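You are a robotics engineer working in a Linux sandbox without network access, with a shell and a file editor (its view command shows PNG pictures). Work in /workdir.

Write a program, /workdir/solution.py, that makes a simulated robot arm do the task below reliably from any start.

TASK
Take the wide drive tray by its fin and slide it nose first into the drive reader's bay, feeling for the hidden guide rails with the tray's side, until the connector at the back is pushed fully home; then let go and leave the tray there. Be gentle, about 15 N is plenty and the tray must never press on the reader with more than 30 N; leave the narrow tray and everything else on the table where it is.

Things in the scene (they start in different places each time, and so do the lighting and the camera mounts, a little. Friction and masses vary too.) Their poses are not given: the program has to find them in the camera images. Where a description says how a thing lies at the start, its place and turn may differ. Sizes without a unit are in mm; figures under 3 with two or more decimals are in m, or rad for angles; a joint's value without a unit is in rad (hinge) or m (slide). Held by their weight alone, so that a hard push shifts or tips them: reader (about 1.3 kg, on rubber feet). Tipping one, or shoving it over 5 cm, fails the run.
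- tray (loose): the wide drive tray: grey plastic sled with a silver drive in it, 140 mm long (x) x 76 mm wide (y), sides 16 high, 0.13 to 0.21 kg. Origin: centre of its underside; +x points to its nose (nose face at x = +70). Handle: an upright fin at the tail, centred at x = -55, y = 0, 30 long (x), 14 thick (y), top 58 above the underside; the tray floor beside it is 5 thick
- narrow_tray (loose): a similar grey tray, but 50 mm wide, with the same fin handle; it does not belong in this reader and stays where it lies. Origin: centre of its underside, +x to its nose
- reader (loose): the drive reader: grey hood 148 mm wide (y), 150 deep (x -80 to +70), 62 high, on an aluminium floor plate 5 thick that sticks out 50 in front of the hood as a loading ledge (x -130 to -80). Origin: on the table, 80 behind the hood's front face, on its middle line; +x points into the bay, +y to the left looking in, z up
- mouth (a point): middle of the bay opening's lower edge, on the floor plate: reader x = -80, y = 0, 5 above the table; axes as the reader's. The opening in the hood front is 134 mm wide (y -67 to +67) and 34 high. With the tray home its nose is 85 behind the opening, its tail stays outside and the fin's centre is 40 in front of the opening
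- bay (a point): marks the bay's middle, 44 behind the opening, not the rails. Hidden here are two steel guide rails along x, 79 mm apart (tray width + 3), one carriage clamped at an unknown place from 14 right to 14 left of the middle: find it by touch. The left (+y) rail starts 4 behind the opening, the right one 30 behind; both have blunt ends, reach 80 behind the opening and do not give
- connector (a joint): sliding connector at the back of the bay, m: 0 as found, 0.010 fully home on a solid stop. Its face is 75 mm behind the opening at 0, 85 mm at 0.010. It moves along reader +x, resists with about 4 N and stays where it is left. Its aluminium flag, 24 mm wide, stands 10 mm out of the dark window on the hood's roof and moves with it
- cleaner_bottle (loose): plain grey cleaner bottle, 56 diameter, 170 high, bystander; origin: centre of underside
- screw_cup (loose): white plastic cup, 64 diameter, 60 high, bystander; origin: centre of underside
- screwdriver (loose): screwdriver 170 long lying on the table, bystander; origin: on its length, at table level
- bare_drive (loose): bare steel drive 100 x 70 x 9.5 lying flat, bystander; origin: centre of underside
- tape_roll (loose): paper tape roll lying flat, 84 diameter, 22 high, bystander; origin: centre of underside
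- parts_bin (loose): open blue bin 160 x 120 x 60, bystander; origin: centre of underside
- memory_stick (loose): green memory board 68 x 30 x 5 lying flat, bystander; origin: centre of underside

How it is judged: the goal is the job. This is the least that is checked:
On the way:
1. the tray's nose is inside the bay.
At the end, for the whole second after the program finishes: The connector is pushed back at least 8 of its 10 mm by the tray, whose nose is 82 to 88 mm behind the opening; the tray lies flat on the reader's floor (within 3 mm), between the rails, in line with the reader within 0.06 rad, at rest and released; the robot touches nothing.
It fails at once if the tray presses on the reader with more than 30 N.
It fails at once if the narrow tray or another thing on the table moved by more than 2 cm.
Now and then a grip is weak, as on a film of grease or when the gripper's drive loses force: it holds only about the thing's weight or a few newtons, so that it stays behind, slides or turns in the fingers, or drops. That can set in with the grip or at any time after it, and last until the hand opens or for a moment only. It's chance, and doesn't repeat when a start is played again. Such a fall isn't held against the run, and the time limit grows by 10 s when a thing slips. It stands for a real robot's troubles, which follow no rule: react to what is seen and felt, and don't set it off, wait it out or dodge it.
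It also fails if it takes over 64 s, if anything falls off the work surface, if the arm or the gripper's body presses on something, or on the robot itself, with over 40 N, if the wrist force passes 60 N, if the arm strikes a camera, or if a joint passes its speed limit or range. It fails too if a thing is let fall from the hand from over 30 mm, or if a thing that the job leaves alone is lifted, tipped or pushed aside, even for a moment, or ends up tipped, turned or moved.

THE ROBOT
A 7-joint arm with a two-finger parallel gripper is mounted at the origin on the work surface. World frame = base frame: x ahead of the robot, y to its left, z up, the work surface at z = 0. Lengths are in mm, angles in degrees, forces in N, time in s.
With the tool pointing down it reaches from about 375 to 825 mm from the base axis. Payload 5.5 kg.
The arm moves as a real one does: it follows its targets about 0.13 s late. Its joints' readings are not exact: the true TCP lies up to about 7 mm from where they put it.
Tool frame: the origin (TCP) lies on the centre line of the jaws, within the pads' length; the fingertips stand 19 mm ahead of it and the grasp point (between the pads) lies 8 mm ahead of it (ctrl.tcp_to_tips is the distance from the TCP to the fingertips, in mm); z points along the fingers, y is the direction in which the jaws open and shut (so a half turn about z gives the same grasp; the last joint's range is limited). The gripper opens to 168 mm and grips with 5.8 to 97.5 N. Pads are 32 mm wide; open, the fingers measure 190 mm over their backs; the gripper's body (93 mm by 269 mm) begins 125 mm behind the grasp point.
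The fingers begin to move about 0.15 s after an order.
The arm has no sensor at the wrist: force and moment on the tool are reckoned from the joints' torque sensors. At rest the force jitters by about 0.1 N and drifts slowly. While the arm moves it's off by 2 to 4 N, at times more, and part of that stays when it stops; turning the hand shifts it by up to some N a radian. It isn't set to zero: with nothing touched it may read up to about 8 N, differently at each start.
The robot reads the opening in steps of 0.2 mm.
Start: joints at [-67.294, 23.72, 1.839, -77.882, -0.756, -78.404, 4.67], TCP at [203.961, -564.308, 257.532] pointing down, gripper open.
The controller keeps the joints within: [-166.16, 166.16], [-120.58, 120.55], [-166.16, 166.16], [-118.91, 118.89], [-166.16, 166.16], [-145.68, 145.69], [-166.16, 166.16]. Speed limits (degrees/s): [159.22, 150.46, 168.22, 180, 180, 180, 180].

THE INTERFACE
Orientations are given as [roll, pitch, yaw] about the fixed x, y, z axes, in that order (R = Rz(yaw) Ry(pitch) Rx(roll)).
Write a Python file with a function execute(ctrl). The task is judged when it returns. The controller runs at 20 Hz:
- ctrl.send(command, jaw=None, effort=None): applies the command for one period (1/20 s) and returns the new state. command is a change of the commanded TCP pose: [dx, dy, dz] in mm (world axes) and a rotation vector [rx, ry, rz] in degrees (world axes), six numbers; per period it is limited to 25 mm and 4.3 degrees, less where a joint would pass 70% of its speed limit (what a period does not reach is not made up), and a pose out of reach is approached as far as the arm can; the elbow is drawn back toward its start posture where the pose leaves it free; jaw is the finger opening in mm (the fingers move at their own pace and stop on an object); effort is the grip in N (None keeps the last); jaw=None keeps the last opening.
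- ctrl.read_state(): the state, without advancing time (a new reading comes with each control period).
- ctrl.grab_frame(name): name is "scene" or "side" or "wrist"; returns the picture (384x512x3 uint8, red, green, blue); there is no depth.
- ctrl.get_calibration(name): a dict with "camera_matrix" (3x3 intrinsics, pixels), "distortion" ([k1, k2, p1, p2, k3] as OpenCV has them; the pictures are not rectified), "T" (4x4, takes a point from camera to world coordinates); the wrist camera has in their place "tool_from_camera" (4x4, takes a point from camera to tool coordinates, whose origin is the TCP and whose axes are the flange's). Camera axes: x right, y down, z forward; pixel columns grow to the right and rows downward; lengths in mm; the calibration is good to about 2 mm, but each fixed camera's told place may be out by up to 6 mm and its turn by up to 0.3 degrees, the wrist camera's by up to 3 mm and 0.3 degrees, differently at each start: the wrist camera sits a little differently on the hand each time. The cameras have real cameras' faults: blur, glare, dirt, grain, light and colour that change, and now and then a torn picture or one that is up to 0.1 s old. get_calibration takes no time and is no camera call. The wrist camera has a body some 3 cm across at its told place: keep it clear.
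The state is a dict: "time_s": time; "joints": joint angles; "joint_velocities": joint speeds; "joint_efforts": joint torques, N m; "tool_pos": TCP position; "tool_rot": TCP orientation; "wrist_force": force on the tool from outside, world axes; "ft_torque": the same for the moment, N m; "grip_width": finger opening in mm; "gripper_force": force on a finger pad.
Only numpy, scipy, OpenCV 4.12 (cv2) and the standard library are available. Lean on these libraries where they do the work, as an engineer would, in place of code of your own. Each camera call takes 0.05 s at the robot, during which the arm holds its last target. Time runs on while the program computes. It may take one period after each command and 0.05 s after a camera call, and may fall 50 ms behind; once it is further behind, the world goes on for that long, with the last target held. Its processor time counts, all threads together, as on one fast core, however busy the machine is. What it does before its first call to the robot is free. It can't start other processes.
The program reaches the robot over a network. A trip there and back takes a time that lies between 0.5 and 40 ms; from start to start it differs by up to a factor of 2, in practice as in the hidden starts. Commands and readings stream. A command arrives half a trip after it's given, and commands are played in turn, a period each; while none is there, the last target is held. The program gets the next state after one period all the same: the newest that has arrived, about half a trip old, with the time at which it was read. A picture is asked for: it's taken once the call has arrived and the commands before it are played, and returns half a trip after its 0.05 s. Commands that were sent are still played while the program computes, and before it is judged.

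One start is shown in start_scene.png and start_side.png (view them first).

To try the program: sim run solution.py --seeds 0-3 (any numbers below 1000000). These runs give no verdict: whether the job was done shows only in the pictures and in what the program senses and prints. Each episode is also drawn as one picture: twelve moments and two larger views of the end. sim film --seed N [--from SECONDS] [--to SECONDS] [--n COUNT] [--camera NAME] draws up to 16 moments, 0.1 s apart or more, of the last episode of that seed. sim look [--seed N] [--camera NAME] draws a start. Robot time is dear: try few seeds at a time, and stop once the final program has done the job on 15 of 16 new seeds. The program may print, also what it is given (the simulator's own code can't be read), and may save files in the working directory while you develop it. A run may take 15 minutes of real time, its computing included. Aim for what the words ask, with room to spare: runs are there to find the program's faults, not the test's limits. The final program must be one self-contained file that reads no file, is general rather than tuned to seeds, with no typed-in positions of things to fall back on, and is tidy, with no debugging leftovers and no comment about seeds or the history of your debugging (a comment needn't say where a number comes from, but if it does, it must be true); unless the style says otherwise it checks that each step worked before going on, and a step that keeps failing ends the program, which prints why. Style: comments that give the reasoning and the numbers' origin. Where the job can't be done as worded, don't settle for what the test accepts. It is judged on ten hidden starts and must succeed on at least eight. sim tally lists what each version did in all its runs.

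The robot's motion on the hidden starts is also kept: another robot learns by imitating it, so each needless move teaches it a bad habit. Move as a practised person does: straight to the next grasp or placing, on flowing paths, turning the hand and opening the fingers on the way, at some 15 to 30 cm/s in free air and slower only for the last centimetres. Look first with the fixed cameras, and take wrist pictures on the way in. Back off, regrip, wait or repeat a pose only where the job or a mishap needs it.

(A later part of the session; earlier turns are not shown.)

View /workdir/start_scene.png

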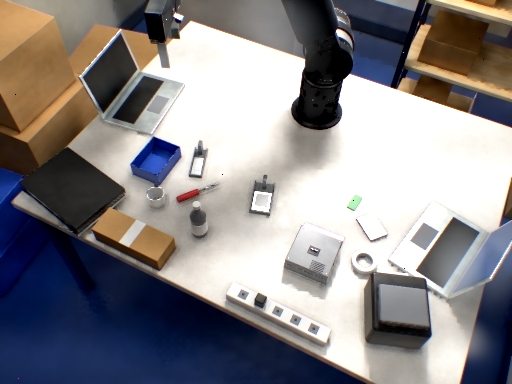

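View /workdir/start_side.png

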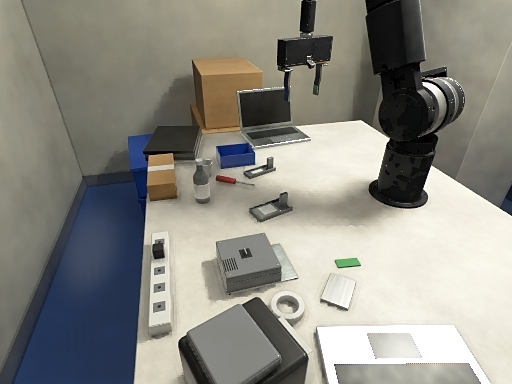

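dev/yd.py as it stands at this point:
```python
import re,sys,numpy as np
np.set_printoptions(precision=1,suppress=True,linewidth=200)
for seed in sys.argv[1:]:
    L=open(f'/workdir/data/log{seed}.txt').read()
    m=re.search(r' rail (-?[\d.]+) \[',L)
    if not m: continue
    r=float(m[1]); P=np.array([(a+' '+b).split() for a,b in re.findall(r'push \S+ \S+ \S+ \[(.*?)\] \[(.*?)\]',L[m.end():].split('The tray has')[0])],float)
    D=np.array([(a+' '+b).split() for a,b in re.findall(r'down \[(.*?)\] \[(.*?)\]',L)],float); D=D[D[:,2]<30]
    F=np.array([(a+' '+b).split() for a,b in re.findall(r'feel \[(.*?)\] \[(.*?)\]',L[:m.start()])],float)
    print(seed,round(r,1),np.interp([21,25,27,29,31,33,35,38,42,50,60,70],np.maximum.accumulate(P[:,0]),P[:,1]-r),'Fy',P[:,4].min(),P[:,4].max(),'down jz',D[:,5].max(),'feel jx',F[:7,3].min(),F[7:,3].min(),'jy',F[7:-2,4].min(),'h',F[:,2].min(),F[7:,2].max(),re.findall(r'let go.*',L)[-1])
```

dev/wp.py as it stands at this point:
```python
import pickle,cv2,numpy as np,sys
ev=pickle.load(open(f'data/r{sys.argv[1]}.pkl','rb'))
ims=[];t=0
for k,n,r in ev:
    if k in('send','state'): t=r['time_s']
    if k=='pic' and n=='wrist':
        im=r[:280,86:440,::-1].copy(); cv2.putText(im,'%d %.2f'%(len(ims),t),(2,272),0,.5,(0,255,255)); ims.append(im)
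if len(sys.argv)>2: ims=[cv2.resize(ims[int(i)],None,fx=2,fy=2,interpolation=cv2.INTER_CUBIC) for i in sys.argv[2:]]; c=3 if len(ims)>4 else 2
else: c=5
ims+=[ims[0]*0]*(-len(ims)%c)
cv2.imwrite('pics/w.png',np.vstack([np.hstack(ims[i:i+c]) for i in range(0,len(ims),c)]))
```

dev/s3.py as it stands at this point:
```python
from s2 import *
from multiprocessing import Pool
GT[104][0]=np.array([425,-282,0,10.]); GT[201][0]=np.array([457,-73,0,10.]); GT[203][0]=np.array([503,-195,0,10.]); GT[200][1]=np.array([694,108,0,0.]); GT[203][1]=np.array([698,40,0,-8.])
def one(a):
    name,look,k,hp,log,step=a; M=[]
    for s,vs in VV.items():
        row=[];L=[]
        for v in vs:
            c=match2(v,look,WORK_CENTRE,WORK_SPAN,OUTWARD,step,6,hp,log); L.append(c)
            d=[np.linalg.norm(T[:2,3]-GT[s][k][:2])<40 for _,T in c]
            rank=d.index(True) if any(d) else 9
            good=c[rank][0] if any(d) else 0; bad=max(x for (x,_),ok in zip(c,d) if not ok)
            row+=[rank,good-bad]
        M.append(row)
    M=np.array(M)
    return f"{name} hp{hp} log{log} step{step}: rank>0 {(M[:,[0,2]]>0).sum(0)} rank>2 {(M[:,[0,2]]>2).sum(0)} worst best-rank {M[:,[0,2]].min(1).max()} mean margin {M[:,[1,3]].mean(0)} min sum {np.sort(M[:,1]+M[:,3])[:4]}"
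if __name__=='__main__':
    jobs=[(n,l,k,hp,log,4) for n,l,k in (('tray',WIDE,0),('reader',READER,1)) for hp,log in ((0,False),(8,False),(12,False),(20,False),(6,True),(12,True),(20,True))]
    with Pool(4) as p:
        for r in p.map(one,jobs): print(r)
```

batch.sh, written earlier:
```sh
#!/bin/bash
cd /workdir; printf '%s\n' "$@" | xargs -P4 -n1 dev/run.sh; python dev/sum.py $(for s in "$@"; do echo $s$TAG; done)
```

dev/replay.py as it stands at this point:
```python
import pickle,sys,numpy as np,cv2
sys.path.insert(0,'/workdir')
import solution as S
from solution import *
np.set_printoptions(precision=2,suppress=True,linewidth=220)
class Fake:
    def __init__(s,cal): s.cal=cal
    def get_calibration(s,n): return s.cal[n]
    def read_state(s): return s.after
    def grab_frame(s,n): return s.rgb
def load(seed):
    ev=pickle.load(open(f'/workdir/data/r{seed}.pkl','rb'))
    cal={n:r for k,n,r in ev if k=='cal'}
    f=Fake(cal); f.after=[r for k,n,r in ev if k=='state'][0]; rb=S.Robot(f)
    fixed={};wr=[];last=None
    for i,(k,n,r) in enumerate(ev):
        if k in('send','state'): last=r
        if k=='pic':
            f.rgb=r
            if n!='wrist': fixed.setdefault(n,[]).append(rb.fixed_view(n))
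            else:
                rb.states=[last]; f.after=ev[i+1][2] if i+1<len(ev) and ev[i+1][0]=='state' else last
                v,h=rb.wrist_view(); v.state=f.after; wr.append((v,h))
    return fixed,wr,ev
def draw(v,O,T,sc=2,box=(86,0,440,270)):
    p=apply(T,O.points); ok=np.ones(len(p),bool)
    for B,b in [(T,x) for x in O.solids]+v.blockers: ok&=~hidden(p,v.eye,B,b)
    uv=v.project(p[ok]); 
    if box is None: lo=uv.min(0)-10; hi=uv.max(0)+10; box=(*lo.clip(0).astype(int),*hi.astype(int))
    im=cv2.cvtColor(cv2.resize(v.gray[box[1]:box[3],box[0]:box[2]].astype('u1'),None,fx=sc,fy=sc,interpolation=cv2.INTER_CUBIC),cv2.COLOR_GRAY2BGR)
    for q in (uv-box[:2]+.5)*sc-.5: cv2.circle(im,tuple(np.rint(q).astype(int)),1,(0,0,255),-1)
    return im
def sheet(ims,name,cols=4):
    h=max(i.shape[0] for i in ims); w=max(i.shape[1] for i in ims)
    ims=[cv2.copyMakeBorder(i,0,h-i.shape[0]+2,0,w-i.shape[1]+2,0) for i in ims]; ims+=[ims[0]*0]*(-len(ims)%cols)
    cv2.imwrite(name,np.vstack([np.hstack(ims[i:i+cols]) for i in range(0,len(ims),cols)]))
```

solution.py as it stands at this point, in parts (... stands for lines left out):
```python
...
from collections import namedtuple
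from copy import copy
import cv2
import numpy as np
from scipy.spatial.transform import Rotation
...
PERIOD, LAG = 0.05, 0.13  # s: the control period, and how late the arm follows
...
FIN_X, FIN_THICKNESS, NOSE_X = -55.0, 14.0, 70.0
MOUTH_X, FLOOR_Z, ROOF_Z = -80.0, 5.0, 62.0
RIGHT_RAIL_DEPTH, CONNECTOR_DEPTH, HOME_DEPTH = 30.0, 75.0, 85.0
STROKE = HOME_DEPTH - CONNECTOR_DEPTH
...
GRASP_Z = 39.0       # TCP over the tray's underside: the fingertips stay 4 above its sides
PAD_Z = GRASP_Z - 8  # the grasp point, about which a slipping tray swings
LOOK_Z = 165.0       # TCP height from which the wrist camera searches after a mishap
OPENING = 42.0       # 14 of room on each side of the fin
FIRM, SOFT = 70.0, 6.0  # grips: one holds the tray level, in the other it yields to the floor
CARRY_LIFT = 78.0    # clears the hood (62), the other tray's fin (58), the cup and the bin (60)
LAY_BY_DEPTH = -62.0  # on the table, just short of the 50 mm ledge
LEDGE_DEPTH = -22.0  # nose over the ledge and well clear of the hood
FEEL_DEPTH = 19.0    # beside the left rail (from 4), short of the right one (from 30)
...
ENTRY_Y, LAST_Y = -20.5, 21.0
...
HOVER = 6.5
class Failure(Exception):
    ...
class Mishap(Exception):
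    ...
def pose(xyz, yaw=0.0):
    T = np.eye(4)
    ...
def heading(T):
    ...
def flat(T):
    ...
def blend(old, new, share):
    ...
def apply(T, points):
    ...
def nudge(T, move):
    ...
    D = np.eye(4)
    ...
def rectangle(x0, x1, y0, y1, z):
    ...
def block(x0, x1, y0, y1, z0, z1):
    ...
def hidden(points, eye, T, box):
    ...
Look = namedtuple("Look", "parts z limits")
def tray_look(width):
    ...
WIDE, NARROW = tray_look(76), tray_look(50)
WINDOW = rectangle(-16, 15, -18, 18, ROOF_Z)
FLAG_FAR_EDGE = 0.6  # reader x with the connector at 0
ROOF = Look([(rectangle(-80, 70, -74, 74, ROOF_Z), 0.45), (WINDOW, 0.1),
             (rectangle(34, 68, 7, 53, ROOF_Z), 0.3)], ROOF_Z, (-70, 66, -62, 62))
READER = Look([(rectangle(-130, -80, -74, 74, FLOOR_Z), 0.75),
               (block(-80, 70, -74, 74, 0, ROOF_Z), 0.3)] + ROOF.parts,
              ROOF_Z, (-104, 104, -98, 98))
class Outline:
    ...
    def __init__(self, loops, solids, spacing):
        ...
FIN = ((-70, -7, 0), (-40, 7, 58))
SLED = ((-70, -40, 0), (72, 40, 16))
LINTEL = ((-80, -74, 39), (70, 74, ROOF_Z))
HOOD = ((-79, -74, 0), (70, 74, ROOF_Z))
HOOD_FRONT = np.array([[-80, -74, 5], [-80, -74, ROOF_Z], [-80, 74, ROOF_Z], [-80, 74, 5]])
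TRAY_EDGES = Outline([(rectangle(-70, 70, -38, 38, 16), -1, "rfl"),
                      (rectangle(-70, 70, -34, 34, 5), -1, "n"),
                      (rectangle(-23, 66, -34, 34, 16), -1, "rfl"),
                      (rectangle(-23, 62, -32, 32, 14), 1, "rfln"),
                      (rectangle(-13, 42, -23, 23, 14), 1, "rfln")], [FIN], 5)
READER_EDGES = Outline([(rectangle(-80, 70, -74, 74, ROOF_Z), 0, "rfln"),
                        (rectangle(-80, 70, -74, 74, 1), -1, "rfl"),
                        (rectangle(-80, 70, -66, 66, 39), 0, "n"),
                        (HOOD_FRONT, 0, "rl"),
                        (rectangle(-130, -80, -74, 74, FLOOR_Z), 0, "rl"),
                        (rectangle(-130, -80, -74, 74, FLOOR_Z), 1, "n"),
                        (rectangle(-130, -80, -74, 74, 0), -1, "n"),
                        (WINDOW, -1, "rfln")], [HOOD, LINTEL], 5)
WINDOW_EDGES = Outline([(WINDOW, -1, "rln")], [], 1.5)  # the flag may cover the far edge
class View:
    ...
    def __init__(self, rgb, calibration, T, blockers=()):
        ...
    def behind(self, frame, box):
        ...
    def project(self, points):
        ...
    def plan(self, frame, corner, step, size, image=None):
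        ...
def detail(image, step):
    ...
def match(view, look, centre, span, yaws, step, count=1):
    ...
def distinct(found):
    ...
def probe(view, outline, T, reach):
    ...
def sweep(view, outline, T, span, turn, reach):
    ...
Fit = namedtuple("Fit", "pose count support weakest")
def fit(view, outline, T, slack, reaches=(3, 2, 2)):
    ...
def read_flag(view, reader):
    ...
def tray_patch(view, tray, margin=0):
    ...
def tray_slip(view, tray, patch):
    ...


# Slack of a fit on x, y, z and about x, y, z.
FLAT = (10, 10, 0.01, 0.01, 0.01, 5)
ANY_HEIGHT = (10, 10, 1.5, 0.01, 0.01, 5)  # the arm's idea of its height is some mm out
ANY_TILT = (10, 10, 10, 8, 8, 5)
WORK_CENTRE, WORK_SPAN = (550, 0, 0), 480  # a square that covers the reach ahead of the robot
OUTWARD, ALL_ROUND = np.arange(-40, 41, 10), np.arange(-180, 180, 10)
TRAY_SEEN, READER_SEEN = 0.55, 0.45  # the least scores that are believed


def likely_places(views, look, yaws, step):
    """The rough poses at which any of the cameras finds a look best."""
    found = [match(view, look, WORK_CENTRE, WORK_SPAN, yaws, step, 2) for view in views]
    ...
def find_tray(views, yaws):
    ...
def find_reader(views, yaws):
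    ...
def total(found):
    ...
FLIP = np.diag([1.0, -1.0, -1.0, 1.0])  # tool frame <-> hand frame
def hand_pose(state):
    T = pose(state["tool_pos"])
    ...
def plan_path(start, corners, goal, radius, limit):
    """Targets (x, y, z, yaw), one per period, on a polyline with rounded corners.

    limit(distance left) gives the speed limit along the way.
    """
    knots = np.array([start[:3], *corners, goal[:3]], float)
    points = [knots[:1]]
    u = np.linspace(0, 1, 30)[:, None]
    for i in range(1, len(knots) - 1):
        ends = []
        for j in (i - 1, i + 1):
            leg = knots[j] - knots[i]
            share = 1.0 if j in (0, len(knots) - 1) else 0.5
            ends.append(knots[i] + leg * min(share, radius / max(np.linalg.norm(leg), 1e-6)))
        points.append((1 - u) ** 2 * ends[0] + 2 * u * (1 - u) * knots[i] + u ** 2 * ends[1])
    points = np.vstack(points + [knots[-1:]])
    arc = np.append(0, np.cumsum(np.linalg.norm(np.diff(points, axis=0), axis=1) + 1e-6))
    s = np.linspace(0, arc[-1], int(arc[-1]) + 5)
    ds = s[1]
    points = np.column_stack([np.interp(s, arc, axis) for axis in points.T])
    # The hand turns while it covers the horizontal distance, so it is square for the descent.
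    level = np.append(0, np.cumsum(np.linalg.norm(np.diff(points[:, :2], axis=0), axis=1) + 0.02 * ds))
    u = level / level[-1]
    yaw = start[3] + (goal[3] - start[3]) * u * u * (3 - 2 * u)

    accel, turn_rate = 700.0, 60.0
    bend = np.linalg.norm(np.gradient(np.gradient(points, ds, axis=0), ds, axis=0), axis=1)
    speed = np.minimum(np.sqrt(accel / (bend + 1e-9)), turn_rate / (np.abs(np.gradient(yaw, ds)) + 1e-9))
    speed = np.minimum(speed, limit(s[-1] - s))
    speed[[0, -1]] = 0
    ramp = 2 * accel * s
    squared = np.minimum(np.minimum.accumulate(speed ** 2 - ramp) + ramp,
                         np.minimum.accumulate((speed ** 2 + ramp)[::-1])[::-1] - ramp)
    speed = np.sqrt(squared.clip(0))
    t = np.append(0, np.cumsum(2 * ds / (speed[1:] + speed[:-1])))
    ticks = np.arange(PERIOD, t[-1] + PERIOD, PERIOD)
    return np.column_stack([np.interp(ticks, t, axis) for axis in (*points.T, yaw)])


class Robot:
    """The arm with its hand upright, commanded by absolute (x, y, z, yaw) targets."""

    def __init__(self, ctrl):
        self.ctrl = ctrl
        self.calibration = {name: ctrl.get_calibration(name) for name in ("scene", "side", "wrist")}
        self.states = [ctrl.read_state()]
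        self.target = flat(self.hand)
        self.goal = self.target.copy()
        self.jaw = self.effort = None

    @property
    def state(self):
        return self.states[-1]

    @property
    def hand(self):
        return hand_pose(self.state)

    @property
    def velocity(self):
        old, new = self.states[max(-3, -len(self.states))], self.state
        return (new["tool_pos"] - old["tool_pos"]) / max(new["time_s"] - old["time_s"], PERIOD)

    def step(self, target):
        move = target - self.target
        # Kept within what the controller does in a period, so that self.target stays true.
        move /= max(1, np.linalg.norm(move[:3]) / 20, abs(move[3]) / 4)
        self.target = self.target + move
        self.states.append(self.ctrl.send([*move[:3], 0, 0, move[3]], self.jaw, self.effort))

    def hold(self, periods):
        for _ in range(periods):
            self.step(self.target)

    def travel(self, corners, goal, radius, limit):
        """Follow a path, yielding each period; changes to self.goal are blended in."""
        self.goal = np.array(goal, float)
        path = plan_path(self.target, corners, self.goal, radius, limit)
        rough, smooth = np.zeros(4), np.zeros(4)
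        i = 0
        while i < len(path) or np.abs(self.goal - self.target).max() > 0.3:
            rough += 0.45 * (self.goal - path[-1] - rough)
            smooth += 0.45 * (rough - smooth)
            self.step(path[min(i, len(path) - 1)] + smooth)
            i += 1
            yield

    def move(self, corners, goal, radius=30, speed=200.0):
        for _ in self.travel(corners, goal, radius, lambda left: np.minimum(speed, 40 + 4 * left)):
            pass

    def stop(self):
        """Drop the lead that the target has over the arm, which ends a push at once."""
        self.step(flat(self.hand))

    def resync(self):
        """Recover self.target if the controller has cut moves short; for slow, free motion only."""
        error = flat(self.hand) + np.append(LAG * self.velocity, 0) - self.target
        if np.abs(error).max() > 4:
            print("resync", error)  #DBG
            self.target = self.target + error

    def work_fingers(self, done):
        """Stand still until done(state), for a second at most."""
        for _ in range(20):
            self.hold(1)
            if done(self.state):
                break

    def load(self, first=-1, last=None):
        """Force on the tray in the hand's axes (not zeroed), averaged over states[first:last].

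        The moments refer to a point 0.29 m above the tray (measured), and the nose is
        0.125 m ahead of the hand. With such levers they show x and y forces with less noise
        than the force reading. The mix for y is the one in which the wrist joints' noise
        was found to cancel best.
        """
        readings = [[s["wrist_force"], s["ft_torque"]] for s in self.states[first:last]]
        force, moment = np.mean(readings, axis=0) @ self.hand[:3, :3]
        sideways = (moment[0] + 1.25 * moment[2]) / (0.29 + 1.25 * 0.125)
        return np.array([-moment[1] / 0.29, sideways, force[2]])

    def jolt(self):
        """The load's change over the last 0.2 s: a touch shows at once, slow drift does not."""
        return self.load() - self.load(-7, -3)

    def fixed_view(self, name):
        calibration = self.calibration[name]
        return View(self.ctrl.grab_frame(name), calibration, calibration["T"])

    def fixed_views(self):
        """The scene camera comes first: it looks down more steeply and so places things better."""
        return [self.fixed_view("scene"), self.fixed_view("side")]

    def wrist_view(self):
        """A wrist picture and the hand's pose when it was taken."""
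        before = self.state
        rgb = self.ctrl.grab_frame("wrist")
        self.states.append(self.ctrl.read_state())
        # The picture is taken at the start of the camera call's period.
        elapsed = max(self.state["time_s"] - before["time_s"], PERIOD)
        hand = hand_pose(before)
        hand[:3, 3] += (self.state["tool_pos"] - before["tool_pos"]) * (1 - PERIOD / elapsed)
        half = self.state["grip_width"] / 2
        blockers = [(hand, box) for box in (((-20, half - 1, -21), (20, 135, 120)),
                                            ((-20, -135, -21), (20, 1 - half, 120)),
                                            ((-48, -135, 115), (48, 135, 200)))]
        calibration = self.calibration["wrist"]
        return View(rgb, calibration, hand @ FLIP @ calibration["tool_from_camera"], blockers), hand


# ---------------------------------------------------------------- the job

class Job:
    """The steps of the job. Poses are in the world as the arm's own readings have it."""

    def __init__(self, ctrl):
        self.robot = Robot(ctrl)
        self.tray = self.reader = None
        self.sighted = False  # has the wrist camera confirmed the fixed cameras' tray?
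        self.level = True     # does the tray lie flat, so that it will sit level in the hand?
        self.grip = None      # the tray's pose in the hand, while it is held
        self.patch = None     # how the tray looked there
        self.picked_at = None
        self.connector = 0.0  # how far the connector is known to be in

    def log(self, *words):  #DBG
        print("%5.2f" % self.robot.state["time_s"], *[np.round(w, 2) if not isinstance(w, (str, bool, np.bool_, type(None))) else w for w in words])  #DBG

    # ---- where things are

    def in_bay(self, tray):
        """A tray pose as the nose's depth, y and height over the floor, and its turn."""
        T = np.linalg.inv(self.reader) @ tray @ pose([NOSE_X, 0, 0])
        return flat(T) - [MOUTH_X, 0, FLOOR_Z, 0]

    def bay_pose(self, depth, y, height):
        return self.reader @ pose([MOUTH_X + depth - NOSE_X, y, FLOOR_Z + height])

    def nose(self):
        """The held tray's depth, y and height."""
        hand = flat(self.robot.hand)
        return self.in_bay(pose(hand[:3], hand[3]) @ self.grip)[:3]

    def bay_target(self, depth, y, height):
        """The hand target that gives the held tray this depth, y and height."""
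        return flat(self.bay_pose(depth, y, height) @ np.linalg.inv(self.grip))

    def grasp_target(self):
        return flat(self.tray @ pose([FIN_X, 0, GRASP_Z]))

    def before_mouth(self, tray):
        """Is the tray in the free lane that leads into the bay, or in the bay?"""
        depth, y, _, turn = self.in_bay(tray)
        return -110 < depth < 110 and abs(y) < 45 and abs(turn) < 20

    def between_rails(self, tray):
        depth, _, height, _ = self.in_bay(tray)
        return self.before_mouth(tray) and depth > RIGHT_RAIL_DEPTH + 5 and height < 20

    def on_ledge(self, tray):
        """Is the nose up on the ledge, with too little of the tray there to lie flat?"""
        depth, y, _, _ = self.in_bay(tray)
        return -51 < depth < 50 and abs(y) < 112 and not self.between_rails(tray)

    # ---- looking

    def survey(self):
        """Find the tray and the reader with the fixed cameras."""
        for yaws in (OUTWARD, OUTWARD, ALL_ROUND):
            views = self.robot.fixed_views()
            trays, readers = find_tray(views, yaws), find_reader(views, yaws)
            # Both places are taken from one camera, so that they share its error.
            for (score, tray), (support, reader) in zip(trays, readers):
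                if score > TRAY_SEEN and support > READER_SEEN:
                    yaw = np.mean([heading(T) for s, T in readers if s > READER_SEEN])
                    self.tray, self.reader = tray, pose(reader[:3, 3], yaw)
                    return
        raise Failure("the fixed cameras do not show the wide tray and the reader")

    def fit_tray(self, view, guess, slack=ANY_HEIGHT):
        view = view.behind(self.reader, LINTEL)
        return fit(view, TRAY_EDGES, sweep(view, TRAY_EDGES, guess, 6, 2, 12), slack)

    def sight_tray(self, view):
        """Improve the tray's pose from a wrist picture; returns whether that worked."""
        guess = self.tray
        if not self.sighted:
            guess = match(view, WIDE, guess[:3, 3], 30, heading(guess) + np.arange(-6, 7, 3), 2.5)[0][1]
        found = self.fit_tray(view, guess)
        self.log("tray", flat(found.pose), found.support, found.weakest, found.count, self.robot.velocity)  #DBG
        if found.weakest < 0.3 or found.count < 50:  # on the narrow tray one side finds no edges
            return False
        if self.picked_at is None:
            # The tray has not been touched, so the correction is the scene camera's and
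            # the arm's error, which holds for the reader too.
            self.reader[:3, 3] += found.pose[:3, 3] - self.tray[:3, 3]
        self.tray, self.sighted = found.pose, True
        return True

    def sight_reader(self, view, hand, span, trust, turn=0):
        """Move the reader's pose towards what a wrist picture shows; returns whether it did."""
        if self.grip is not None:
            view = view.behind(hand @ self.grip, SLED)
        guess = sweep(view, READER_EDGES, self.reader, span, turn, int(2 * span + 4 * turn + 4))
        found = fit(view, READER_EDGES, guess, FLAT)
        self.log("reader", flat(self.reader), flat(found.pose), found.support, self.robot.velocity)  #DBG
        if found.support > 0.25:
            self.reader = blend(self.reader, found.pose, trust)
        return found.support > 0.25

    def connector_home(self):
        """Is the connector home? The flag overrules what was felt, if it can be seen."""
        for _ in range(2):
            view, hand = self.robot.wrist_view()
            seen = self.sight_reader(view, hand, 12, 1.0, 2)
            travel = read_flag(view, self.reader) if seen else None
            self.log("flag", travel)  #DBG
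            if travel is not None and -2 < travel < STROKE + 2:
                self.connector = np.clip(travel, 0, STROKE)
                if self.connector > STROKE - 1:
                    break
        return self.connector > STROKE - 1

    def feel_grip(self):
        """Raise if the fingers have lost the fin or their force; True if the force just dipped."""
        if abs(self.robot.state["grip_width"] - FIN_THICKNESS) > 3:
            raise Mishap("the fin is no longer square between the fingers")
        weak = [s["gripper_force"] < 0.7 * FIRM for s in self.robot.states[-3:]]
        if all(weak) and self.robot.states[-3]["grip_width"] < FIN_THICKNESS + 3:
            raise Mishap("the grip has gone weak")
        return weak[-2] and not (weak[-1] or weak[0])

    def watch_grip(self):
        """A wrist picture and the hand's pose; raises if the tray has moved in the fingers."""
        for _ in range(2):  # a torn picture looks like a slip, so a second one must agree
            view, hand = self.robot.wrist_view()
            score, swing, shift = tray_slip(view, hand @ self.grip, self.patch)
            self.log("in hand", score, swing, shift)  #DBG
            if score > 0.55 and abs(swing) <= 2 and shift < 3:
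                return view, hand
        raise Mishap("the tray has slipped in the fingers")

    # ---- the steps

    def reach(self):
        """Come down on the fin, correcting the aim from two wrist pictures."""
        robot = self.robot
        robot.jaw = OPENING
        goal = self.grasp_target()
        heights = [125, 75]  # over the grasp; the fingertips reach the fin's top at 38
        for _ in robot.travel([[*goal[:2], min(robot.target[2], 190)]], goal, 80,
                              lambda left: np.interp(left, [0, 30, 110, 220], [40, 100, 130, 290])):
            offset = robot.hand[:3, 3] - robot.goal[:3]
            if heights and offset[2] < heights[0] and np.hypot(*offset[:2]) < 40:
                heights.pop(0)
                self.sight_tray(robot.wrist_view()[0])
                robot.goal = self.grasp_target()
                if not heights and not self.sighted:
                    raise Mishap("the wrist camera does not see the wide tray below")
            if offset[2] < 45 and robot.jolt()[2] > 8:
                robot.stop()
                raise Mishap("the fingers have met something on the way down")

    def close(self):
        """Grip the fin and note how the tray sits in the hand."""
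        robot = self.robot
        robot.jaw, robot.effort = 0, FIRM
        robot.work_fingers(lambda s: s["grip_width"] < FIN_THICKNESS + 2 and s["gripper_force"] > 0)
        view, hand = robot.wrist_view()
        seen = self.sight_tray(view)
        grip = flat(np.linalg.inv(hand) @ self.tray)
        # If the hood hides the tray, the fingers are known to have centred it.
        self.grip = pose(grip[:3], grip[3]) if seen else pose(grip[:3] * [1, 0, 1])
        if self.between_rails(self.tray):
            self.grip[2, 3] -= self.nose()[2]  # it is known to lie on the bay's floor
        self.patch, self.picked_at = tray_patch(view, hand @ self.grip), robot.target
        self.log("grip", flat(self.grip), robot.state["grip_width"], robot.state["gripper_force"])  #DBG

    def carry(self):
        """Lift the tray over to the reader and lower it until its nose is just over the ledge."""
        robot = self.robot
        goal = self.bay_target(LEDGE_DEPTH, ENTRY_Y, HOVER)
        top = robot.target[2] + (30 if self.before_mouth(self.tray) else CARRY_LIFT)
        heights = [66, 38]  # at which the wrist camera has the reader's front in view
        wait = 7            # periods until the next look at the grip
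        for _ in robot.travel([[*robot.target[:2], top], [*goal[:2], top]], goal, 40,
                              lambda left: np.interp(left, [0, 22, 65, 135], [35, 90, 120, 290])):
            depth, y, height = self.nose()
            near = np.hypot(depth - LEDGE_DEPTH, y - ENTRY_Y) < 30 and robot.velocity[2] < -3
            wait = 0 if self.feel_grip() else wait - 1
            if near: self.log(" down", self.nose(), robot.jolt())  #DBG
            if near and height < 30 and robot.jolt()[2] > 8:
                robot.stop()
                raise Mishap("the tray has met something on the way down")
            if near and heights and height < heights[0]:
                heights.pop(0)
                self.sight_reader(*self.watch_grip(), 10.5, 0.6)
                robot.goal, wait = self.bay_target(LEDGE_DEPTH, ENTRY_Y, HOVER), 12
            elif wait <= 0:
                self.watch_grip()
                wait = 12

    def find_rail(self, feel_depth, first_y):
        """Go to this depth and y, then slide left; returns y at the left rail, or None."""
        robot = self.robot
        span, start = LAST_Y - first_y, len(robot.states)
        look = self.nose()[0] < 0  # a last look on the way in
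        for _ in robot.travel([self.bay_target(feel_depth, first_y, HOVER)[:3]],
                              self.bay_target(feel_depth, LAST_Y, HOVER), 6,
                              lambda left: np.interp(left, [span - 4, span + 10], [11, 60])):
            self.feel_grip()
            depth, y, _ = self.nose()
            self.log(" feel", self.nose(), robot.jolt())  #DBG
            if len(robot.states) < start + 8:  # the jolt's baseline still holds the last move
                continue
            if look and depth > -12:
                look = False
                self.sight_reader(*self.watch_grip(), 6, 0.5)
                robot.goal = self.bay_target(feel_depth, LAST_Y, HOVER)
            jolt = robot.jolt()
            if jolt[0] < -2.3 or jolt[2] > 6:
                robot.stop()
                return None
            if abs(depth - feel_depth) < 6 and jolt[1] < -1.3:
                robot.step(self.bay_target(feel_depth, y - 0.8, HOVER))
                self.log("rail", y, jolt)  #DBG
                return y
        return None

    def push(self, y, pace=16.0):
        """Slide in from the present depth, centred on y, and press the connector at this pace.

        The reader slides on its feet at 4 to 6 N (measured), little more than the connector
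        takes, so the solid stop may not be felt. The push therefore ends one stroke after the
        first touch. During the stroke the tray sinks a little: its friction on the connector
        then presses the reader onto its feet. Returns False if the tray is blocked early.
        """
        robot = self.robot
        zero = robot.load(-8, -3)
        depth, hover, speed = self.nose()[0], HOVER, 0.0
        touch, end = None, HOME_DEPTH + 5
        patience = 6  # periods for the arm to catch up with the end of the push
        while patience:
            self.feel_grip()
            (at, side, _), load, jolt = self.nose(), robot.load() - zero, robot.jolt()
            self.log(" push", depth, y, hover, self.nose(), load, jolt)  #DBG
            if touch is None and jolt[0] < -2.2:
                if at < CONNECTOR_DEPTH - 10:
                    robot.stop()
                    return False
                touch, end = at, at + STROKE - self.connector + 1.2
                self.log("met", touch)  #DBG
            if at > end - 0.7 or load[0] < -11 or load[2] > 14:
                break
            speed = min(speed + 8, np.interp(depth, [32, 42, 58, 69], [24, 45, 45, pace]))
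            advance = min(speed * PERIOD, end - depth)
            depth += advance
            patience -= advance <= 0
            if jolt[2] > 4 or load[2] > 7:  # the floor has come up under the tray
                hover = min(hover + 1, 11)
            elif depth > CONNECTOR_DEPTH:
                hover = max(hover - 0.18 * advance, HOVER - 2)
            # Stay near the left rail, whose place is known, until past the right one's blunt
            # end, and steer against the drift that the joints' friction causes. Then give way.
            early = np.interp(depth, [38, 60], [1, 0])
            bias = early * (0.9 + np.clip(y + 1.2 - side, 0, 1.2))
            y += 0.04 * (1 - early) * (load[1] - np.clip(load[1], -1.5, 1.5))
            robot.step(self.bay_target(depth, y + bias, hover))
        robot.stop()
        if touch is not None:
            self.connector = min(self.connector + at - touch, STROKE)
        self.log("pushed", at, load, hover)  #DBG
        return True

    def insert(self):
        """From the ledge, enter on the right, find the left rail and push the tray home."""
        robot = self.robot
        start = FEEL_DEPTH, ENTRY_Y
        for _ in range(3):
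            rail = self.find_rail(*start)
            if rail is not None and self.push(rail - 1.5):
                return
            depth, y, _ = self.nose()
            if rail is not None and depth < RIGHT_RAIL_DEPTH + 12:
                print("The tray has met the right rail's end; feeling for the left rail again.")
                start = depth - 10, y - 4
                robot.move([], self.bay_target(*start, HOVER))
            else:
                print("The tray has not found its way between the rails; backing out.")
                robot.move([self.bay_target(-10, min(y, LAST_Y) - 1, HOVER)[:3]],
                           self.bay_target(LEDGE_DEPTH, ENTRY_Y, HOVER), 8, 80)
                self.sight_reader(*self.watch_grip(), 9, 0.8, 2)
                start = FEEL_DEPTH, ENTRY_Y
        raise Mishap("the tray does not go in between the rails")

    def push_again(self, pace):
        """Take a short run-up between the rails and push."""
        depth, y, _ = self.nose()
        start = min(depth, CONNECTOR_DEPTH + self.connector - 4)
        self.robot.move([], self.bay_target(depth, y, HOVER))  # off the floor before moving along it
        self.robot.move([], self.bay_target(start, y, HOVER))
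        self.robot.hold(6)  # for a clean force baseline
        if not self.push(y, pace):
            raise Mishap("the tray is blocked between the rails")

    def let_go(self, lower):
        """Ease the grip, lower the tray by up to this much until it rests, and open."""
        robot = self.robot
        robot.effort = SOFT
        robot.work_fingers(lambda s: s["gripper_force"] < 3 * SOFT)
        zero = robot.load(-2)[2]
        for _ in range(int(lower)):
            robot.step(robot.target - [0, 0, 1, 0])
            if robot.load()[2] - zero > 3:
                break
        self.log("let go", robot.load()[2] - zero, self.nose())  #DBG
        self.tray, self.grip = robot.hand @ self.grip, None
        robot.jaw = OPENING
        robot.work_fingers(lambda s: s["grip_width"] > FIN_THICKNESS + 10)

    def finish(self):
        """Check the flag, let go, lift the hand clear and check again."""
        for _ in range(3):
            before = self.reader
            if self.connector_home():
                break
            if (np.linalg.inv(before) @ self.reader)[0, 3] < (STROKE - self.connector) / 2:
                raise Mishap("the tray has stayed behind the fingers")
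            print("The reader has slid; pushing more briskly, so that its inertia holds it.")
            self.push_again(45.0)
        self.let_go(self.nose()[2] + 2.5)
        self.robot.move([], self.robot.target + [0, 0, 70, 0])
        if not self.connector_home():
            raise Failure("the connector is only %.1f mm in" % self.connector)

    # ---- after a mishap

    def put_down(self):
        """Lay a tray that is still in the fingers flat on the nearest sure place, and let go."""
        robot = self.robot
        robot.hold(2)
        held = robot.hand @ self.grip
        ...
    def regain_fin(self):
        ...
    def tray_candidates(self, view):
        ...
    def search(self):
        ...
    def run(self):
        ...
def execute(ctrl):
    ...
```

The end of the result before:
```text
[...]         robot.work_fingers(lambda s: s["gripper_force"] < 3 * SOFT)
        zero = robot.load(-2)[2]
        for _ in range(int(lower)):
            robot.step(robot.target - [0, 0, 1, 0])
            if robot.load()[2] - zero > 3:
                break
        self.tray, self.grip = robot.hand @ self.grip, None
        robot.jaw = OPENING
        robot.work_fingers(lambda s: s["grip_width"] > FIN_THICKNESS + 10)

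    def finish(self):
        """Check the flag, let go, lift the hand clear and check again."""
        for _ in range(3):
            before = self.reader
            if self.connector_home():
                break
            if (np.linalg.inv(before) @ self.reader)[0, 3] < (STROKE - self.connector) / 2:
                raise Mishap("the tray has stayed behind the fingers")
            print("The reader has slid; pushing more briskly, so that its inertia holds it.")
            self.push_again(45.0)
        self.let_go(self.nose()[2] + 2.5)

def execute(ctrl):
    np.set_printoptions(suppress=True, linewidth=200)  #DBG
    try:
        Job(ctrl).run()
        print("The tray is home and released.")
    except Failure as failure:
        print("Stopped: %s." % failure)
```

```bash
cd /workdir && python - <<'E'
s=open('solution.py').read()
def rep(a,b,n=1):
    global s
    assert s.count(a)==n,(a,s.count(a))
    s=s.replace(a,b)
def between(a,b,new):
    global s
    s=s[:s.index(a)]+new+s[s.index(b):]
between("    def fixed_view(self","    def wrist_view",'''    def fixed_views(self):
        """The scene camera comes first: it looks down more steeply and so places things better."""
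        return [View(self.ctrl.grab_frame(name), self.calibration[name], self.calibration[name]["T"])
                for name in ("scene", "side")]

''')
rep('''        return [View(self.ctrl.grab_frame(name), self.calibration[name], self.calibration[name]["T"])
                for name in ("scene", "side")]
''','''        cameras = [(name, self.calibration[name]) for name in ("scene", "side")]
        return [View(self.ctrl.grab_frame(name), told, told["T"]) for name, told in cameras]
''')
rep('''            for (score, tray), (support, reader) in zip(trays, readers):
                if score > TRAY_SEEN and support > READER_SEEN:
                    yaw = np.mean([heading(T) for s, T in readers if s > READER_SEEN])
''','''            for (tray_score, tray), (reader_score, reader) in zip(trays, readers):
                if tray_score > TRAY_SEEN and reader_score > READER_SEEN:
                    yaw = heading(sum(T for score, T in readers if score > READER_SEEN))  # the mean
''')
rep('''            guess = match(view, WIDE, guess[:3, 3], 30, heading(guess) + np.arange(-6, 7, 3), 2.5)[0][1]
''','''            near = heading(guess) + np.arange(-6, 7, 3)
            _, guess = match(view, WIDE, guess[:3, 3], 30, near, 2.5)[0]
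''')
rep("the correction is the scene camera's and","the correction is the fixed camera's and")
rep('''    level = np.append(0, np.cumsum(np.linalg.norm(np.diff(points[:, :2], axis=0), axis=1) + 0.02 * ds))
    u = level / level[-1]
''','''    level = np.cumsum(np.linalg.norm(np.diff(points[:, :2], axis=0), axis=1) + 0.02 * ds)
    u = np.append(0, level / level[-1])
''')
rep('''    speed = np.minimum(np.sqrt(accel / (bend + 1e-9)), turn_rate / (np.abs(np.gradient(yaw, ds)) + 1e-9))
    speed = np.minimum(speed, limit(s[-1] - s))
''','''    twist = np.abs(np.gradient(yaw, ds))
    speed = np.minimum(np.sqrt(accel / (bend + 1e-9)), turn_rate / (twist + 1e-9))
    speed = np.minimum(speed, limit(s[-1] - s))
''')
rep('''    accel, turn_rate = 700.0, 60.0
''','''    accel, turn_rate = 700.0, 60.0  # mm/s^2 and degrees/s, far below the joints' limits
''')
rep('''        depth, y, _ = self.nose()
        start = min(depth, CONNECTOR_DEPTH + self.connector - 4)
        self.robot.move([], self.bay_target(depth, y, HOVER))  # off the floor before moving along it
        self.robot.move([], self.bay_target(start, y, HOVER))
        self.robot.hold(6)  # for a clean force baseline
''','''        robot = self.robot
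        depth, y, _ = self.nose()
        start = min(depth, CONNECTOR_DEPTH + self.connector - 4)
        robot.move([], self.bay_target(depth, y, HOVER))  # off the floor before moving along it
        robot.move([], self.bay_target(start, y, HOVER))
        robot.hold(6)  # for a clean force baseline
''')
rep('''OUTWARD, ALL_ROUND = np.arange''','''# Headings to try. Those pointing away from the robot come first, which saves computing time.
OUTWARD, ALL_ROUND = np.arange''')
between("    def finish(self):","    # ---- after a mishap",'''    def finish(self):
        """Check the flag, let go, lift the hand clear and check the flag and the tray."""
        for _ in range(3):
            if self.connector_home():
                break
            if self.nose()[0] > CONNECTOR_DEPTH + self.connector + 3:
                raise Mishap("the tray has stayed behind the fingers")
            print("The connector is not home; pushing briskly, so that inertia holds the reader.")
            self.push_again(45.0)
        self.let_go(self.nose()[2] + 2.5)  # the floor may lie 2 lower than expected
        self.robot.move([], self.robot.target + [0, 0, 70, 0])
        if not self.connector_home():
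            raise Failure("the connector is only %.1f mm in" % self.connector)
        if not self.tray_home():
            raise Failure("the connector is home, but the tray is not seen to be")

''')
rep('''    def feel_grip(self):''','''    def tray_home(self):
        """Does the released tray lie at the back of the bay, in line with the reader?"""
        guess = self.bay_pose(HOME_DEPTH, self.in_bay(self.tray)[1], 0)
        for _ in range(2):
            found = self.fit_tray(self.robot.wrist_view()[0], guess, FLAT)
            depth, _, _, turn = self.in_bay(found.pose)
            self.log("home", self.in_bay(found.pose), found.support)  #DBG
            if found.support > 0.4 and abs(depth - HOME_DEPTH) < 4 and abs(turn) < 3:
                return True
        return False

    def feel_grip(self):''')
rep('''            if jolt[0] < -2.3 or jolt[2] > 6:
''','''            # These limits lie above the jolts of free motion (measured) and, along the table,
            # below the 4 N at which the reader may begin to slide.
            if jolt[0] < -2.3 or jolt[2] > 6:
''')
rep('''            if rail is not None and self.push(rail - 1.5):
''','''            if rail is not None and self.push(rail - 1.5):  # the rails leave 3 of play
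''')
open('solution.py','w').write(s)
r=open('dev/replay.py').read()
r=r.replace("rb.fixed_view(n)","View(r,cal[n],cal[n]['T'])"); open('dev/replay.py','w').write(r)
E
awk 'length>100 && !/#DBG/{print FNR": "length}' solution.py; dev/batch.sh 200 201 230 227; python dev/yd.py 200 201 230 227; grep ' home \[' data/log{200,201,230,227}.txt; tail -qn3 data/log{200,201,230,227}.txt | grep -v '1 run'
```

```text
== seed 200: ran (16.24 s, 0.16 s of it while the program computed) {'wrist_N': 9.55, 'joint_speed': 0.26}
     10.32 rail 1.83 [ 0.18 -2.13  0.12];     12.53 met 75.42;     13.22 pushed 86.01 [-4.45 -1.93  0.96] 4.5;     13.29 flag 9.65;     14.75 flag 9.65;
     FINAL nose [85.42  2.22  5.    0.83] 0.77 reader moved [ 1.36  2.64 -0.    0.52]
== seed 201: ran (15.82 s, 0.14 s of it while the program computed) {'wrist_N': 11.42, 'joint_speed': 0.23}
     9.94 rail 6.78 [-0.65 -2.1  -0.35];     12.04 met 73.84;     12.79 pushed 84.46 [-4.59 -0.87  1.24] 4.63;     12.85 flag 10.15;     14.32 flag 9.9;
     FINAL nose [85.48  5.49  5.    0.54] 0.77 reader moved [ 0.51  1.17 -0.    0.62]
== seed 230: ran (15.34 s, 0.17 s of it while the program computed) {'wrist_N': 11.53, 'joint_speed': 0.16}
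     8.99 rail -4.73 [-0.54 -1.93 -0.01];     11.54 met 80.92;     12.29 pushed 91.46 [-5.01 -0.24 -0.93] 4.5;     12.37 flag 10.15;     13.83 flag 10.15;
     FINAL nose [86.01 -7.22  5.   -0.26] 0.84 reader moved [-1.27 -0.09 -0.    0.23]
== seed 227: ran (16.52 s, 0.15 s of it while the program computed) {'wrist_N': 11.93, 'joint_speed': 0.39}
     10.57 rail 10.97 [-0.68 -3.2   0.45];     12.72 met 74.66;     13.47 pushed 85.3 [-4.79  1.71  2.16] 4.5;     13.54 flag 10.4;     15.01 flag 10.4;
     FINAL nose [83.48 10.15  5.   -0.71] 0.81 reader moved [ 1.3  -0.08 -0.    0.23]
200 1.8 [ 0.1  0.7  0.5  0.4  0.2  0.1 -0.1 -0.4 -1.  -2.4 -3.  -1.9] Fy -4.61 0.49 down jz 1.16 feel jx -0.82 -0.51 jy -0.42 h 5.85 7.18 let go 0.96 [84.13  0.9   2.94]
201 6.8 [ 0.6  0.5  0.3  0.2 -0.1 -0.3 -0.4 -0.6 -0.7 -1.1 -1.7 -1.8] Fy -4.86 0.02 down jz 0.74 feel jx -0.99 -0.93 jy -0.27 h 6.01 7.32 let go 1.92 [86.01  5.24  3.2 ]
230 -4.7 [-1.  -0.3 -0.2 -0.5 -0.9 -0.8 -0.5 -0.2 -0.5 -1.1 -2.2 -1.5] Fy -3.73 0.62 down jz 1.07 feel jx -0.96 -0.54 jy -0.11 h 5.85 7.25 let go 1.06 [84.83 -3.46  2.83]
227 11.0 [-1.2 -0.2 -0.1 -0.3 -0.4 -0.4 -0.5 -0.5 -0.6 -1.3 -1.9 -1.7] Fy -4.58 1.8 down jz 1.31 feel jx -1.1 -0.68 jy -0.43 h 5.47 7.66 let go 1.79 [84.42 10.66  2.9 ]
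data/log200.txt:    14.82 home [85.35  5.56  0.    0.98] 0.83
data/log201.txt:    14.38 home [85.32  5.23 -0.    0.39] 0.78
data/log230.txt:    13.90 home [86.01 -7.14 -0.   -0.22] 0.84
data/log227.txt:    15.07 home [83.59  9.43 -0.   -1.08] 0.85
    The tray is home and released.
seed 200 drawn, picture: /workdir/pics/film_114_200.png
    The tray is home and released.
seed 201 drawn, picture: /workdir/pics/film_112_201.png
    The tray is home and released.
seed 230 drawn, picture: /workdir/pics/film_115_230.png
    The tray is home and released.
seed 227 drawn, picture: /workdir/pics/film_113_227.png
```

View /workdir/pics/film_115_230.png

```bash
cd /workdir && python dev/wp.py 230; grep -E ' reader' data/log230.txt
```

View /workdir/pics/w.png

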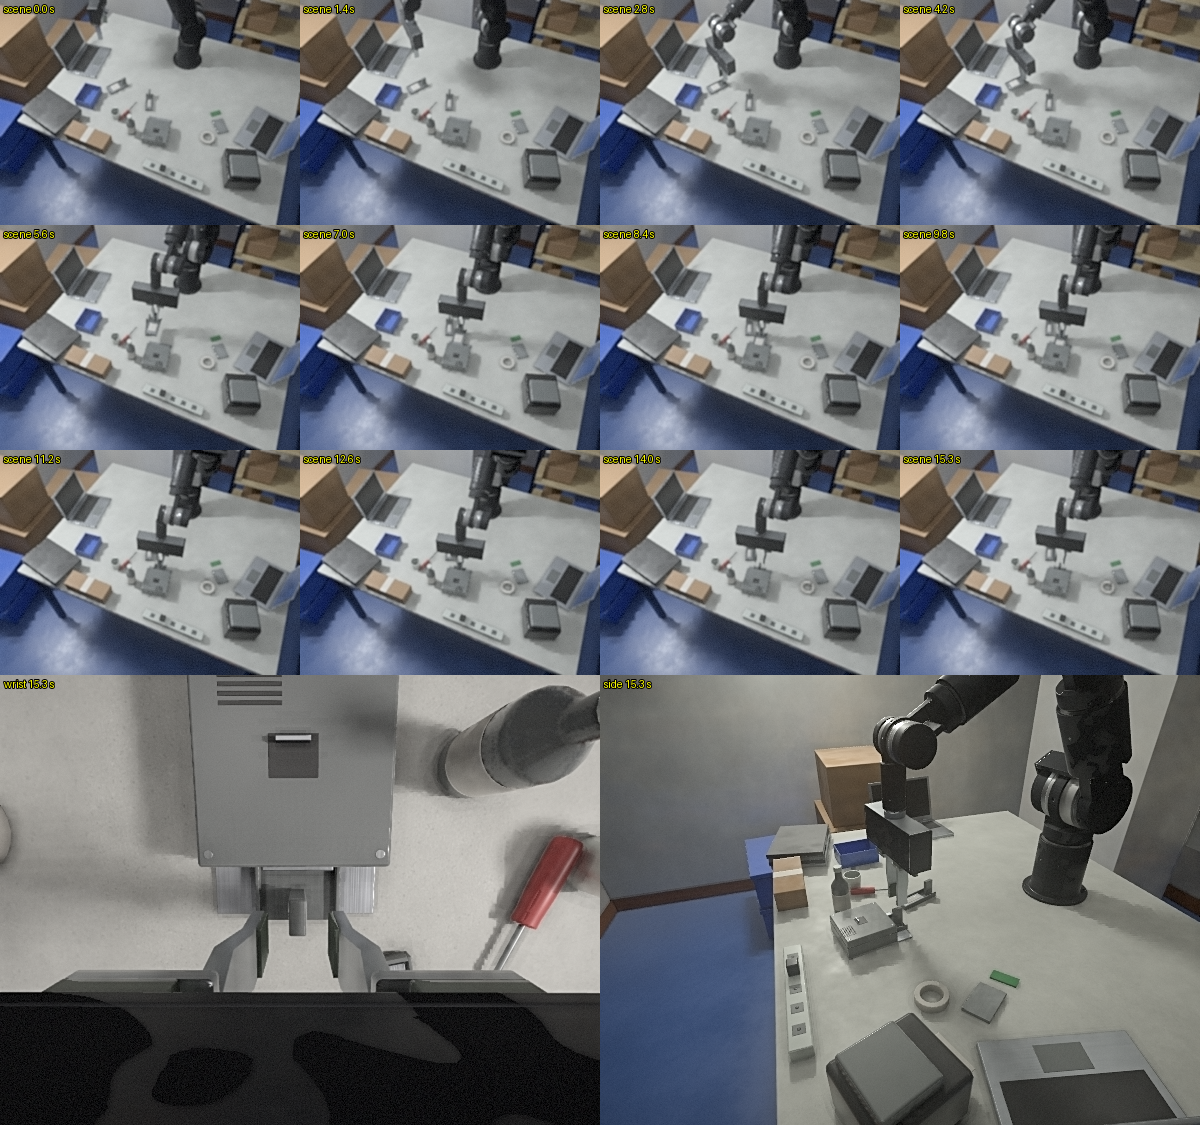

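```text
      reader cand [array([0.65, 0.57]), array([0.46, 0.49]), array([0.19, 0.3 ]), array([0.38, 0.24])]
     5.91 reader [698.05  52.36   3.51  11.03] [695.57  56.     3.51  10.5 ] 0.5 [ 44.53 107.78 -81.  ]
     6.28 reader [696.56  54.55   3.51  10.71] [694.35  57.79   3.51  11.32] 0.46 [-10.65   8.15 -91.42]
     7.09 reader [695.24  56.49   3.51  11.07] [694.67  58.51   3.51  11.35] 0.39 [60.2  12.41  0.64]
    12.37 reader [694.95  57.5    3.51  11.21] [702.66  56.05   3.51  11.85] 0.62 [ 0.92  1.12 -0.56]
    13.83 reader [702.66  56.05   3.51  11.85] [702.01  55.69   3.51  11.41] 0.75 [-3.12  0.1  47.31]
```

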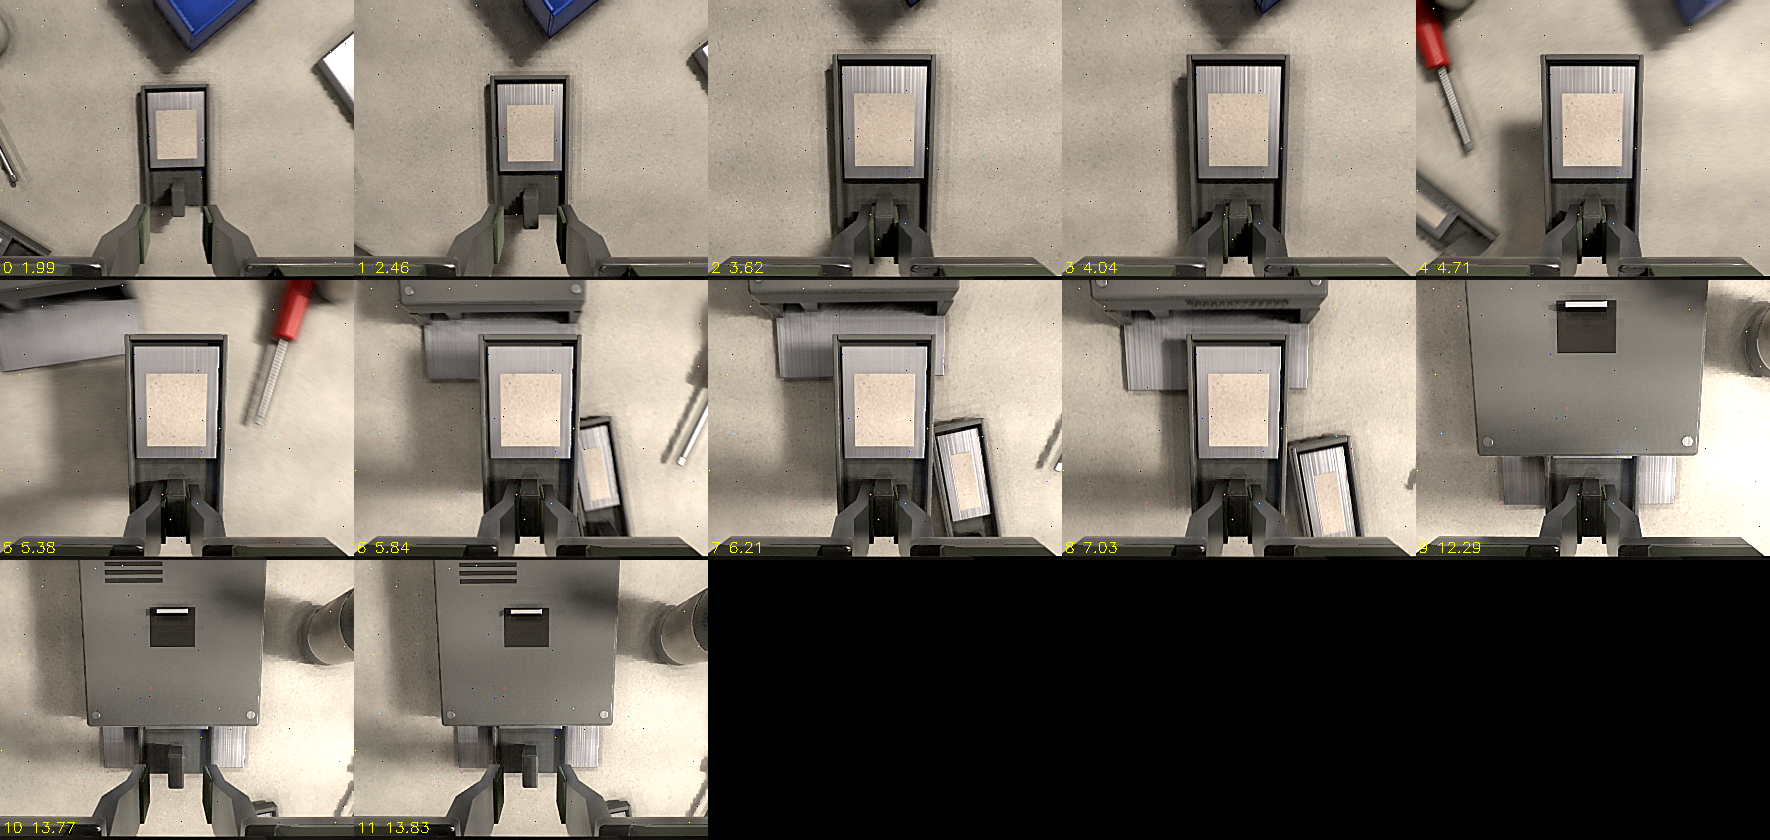

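```bash
cd /workdir && cat > dev/s8.py <<'E'
from s3 import *
import io,contextlib
a=np.linspace(0,6.28,16)
def cyl(r,z0,z1): return np.array([[r*np.cos(t),r*np.sin(t),z] for t in a for z in (z0,z1)])
B=Look([(cyl(28,0,35),.35),(cyl(28,35,85),.6),(cyl(28,95,120),.3),(cyl(12,120,155),.3),(cyl(13,158,170),.8)],70,(-110,110,-110,110))
rows=[]
for s,vs in VV.items():
    with contextlib.redirect_stdout(io.StringIO()): T=find_tray(vs,OUTWARD); R=find_reader(vs,OUTWARD)
    k=0 if T[0][0]>.55 else 1; T=T[k][1]; R=R[k][1]
    sc,b=match(vs[0],B,(740,-110,0),110,[0],3)[0]
    g=flat(T@pose([-55,0,39])); e=flat(R@pose([-80-22-70-55,-20.5,50]))
    P=plan_path(g,[[*g[:2],117],[*e[:2],117]],e,40,lambda l:290)
    def clr(H,box):
        q=apply(np.linalg.inv(H),b[:3,3])[:2]; return np.linalg.norm(np.maximum(np.maximum(box[0]-q,q-box[1]),0))-28
    ct=min(clr(pose(p[:3],p[3]),np.array([[-15,-38],[125,38]])) for p in P)
    cb=min(clr(H,np.array([[-47,-135],[47,135]])) for H in (pose(g[:3],g[3]),R@pose([-120,-14,0])))
    rows.append((s,sc,*b[:2,3],ct,cb))
rows=np.array(rows); print(rows.min(0),rows.max(0)); print(rows[rows[:,4].argsort()[:5]]); print(rows[rows[:,5].argsort()[:5]])
E
python dev/s8.py; python -c "
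import pickle,numpy as np
ev=pickle.load(open('/workdir/data/r230.pkl','rb')); print([r['tool_from_camera'].round(1) for k,n,r in ev if k=='cal' and n=='wrist'])"
```

```text
[   0.      0.36  719.   -155.     93.73   55.56] [235.     0.72 794.   -41.   266.64 286.8 ]
[[  15.      0.51  722.    -53.     93.73  159.88]
 [ 229.      0.57  737.   -107.     99.45  121.35]
 [ 225.      0.64  749.    -68.    108.42  141.51]
 [ 217.      0.63  740.    -77.    108.85   99.61]
 [ 230.      0.47  740.    -89.    111.36   55.56]]
[[ 230.      0.47  740.    -89.    111.36   55.56]
 [ 110.      0.6   725.    -83.    113.63   63.85]
 [   8.      0.71  749.   -110.    130.95   73.69]
 [   9.      0.44  758.    -71.    117.89   87.67]
 [ 106.      0.57  758.    -68.    141.02   97.01]]
[array([[ 0.000e+00, -1.000e+00, -2.000e-01,  6.790e+01],
       [ 1.000e+00,  0.000e+00,  0.000e+00, -1.000e-01],
       [-0.000e+00, -2.000e-01,  1.000e+00, -2.193e+02],
       [ 0.000e+00,  0.000e+00,  0.000e+00,  1.000e+00]])]
```

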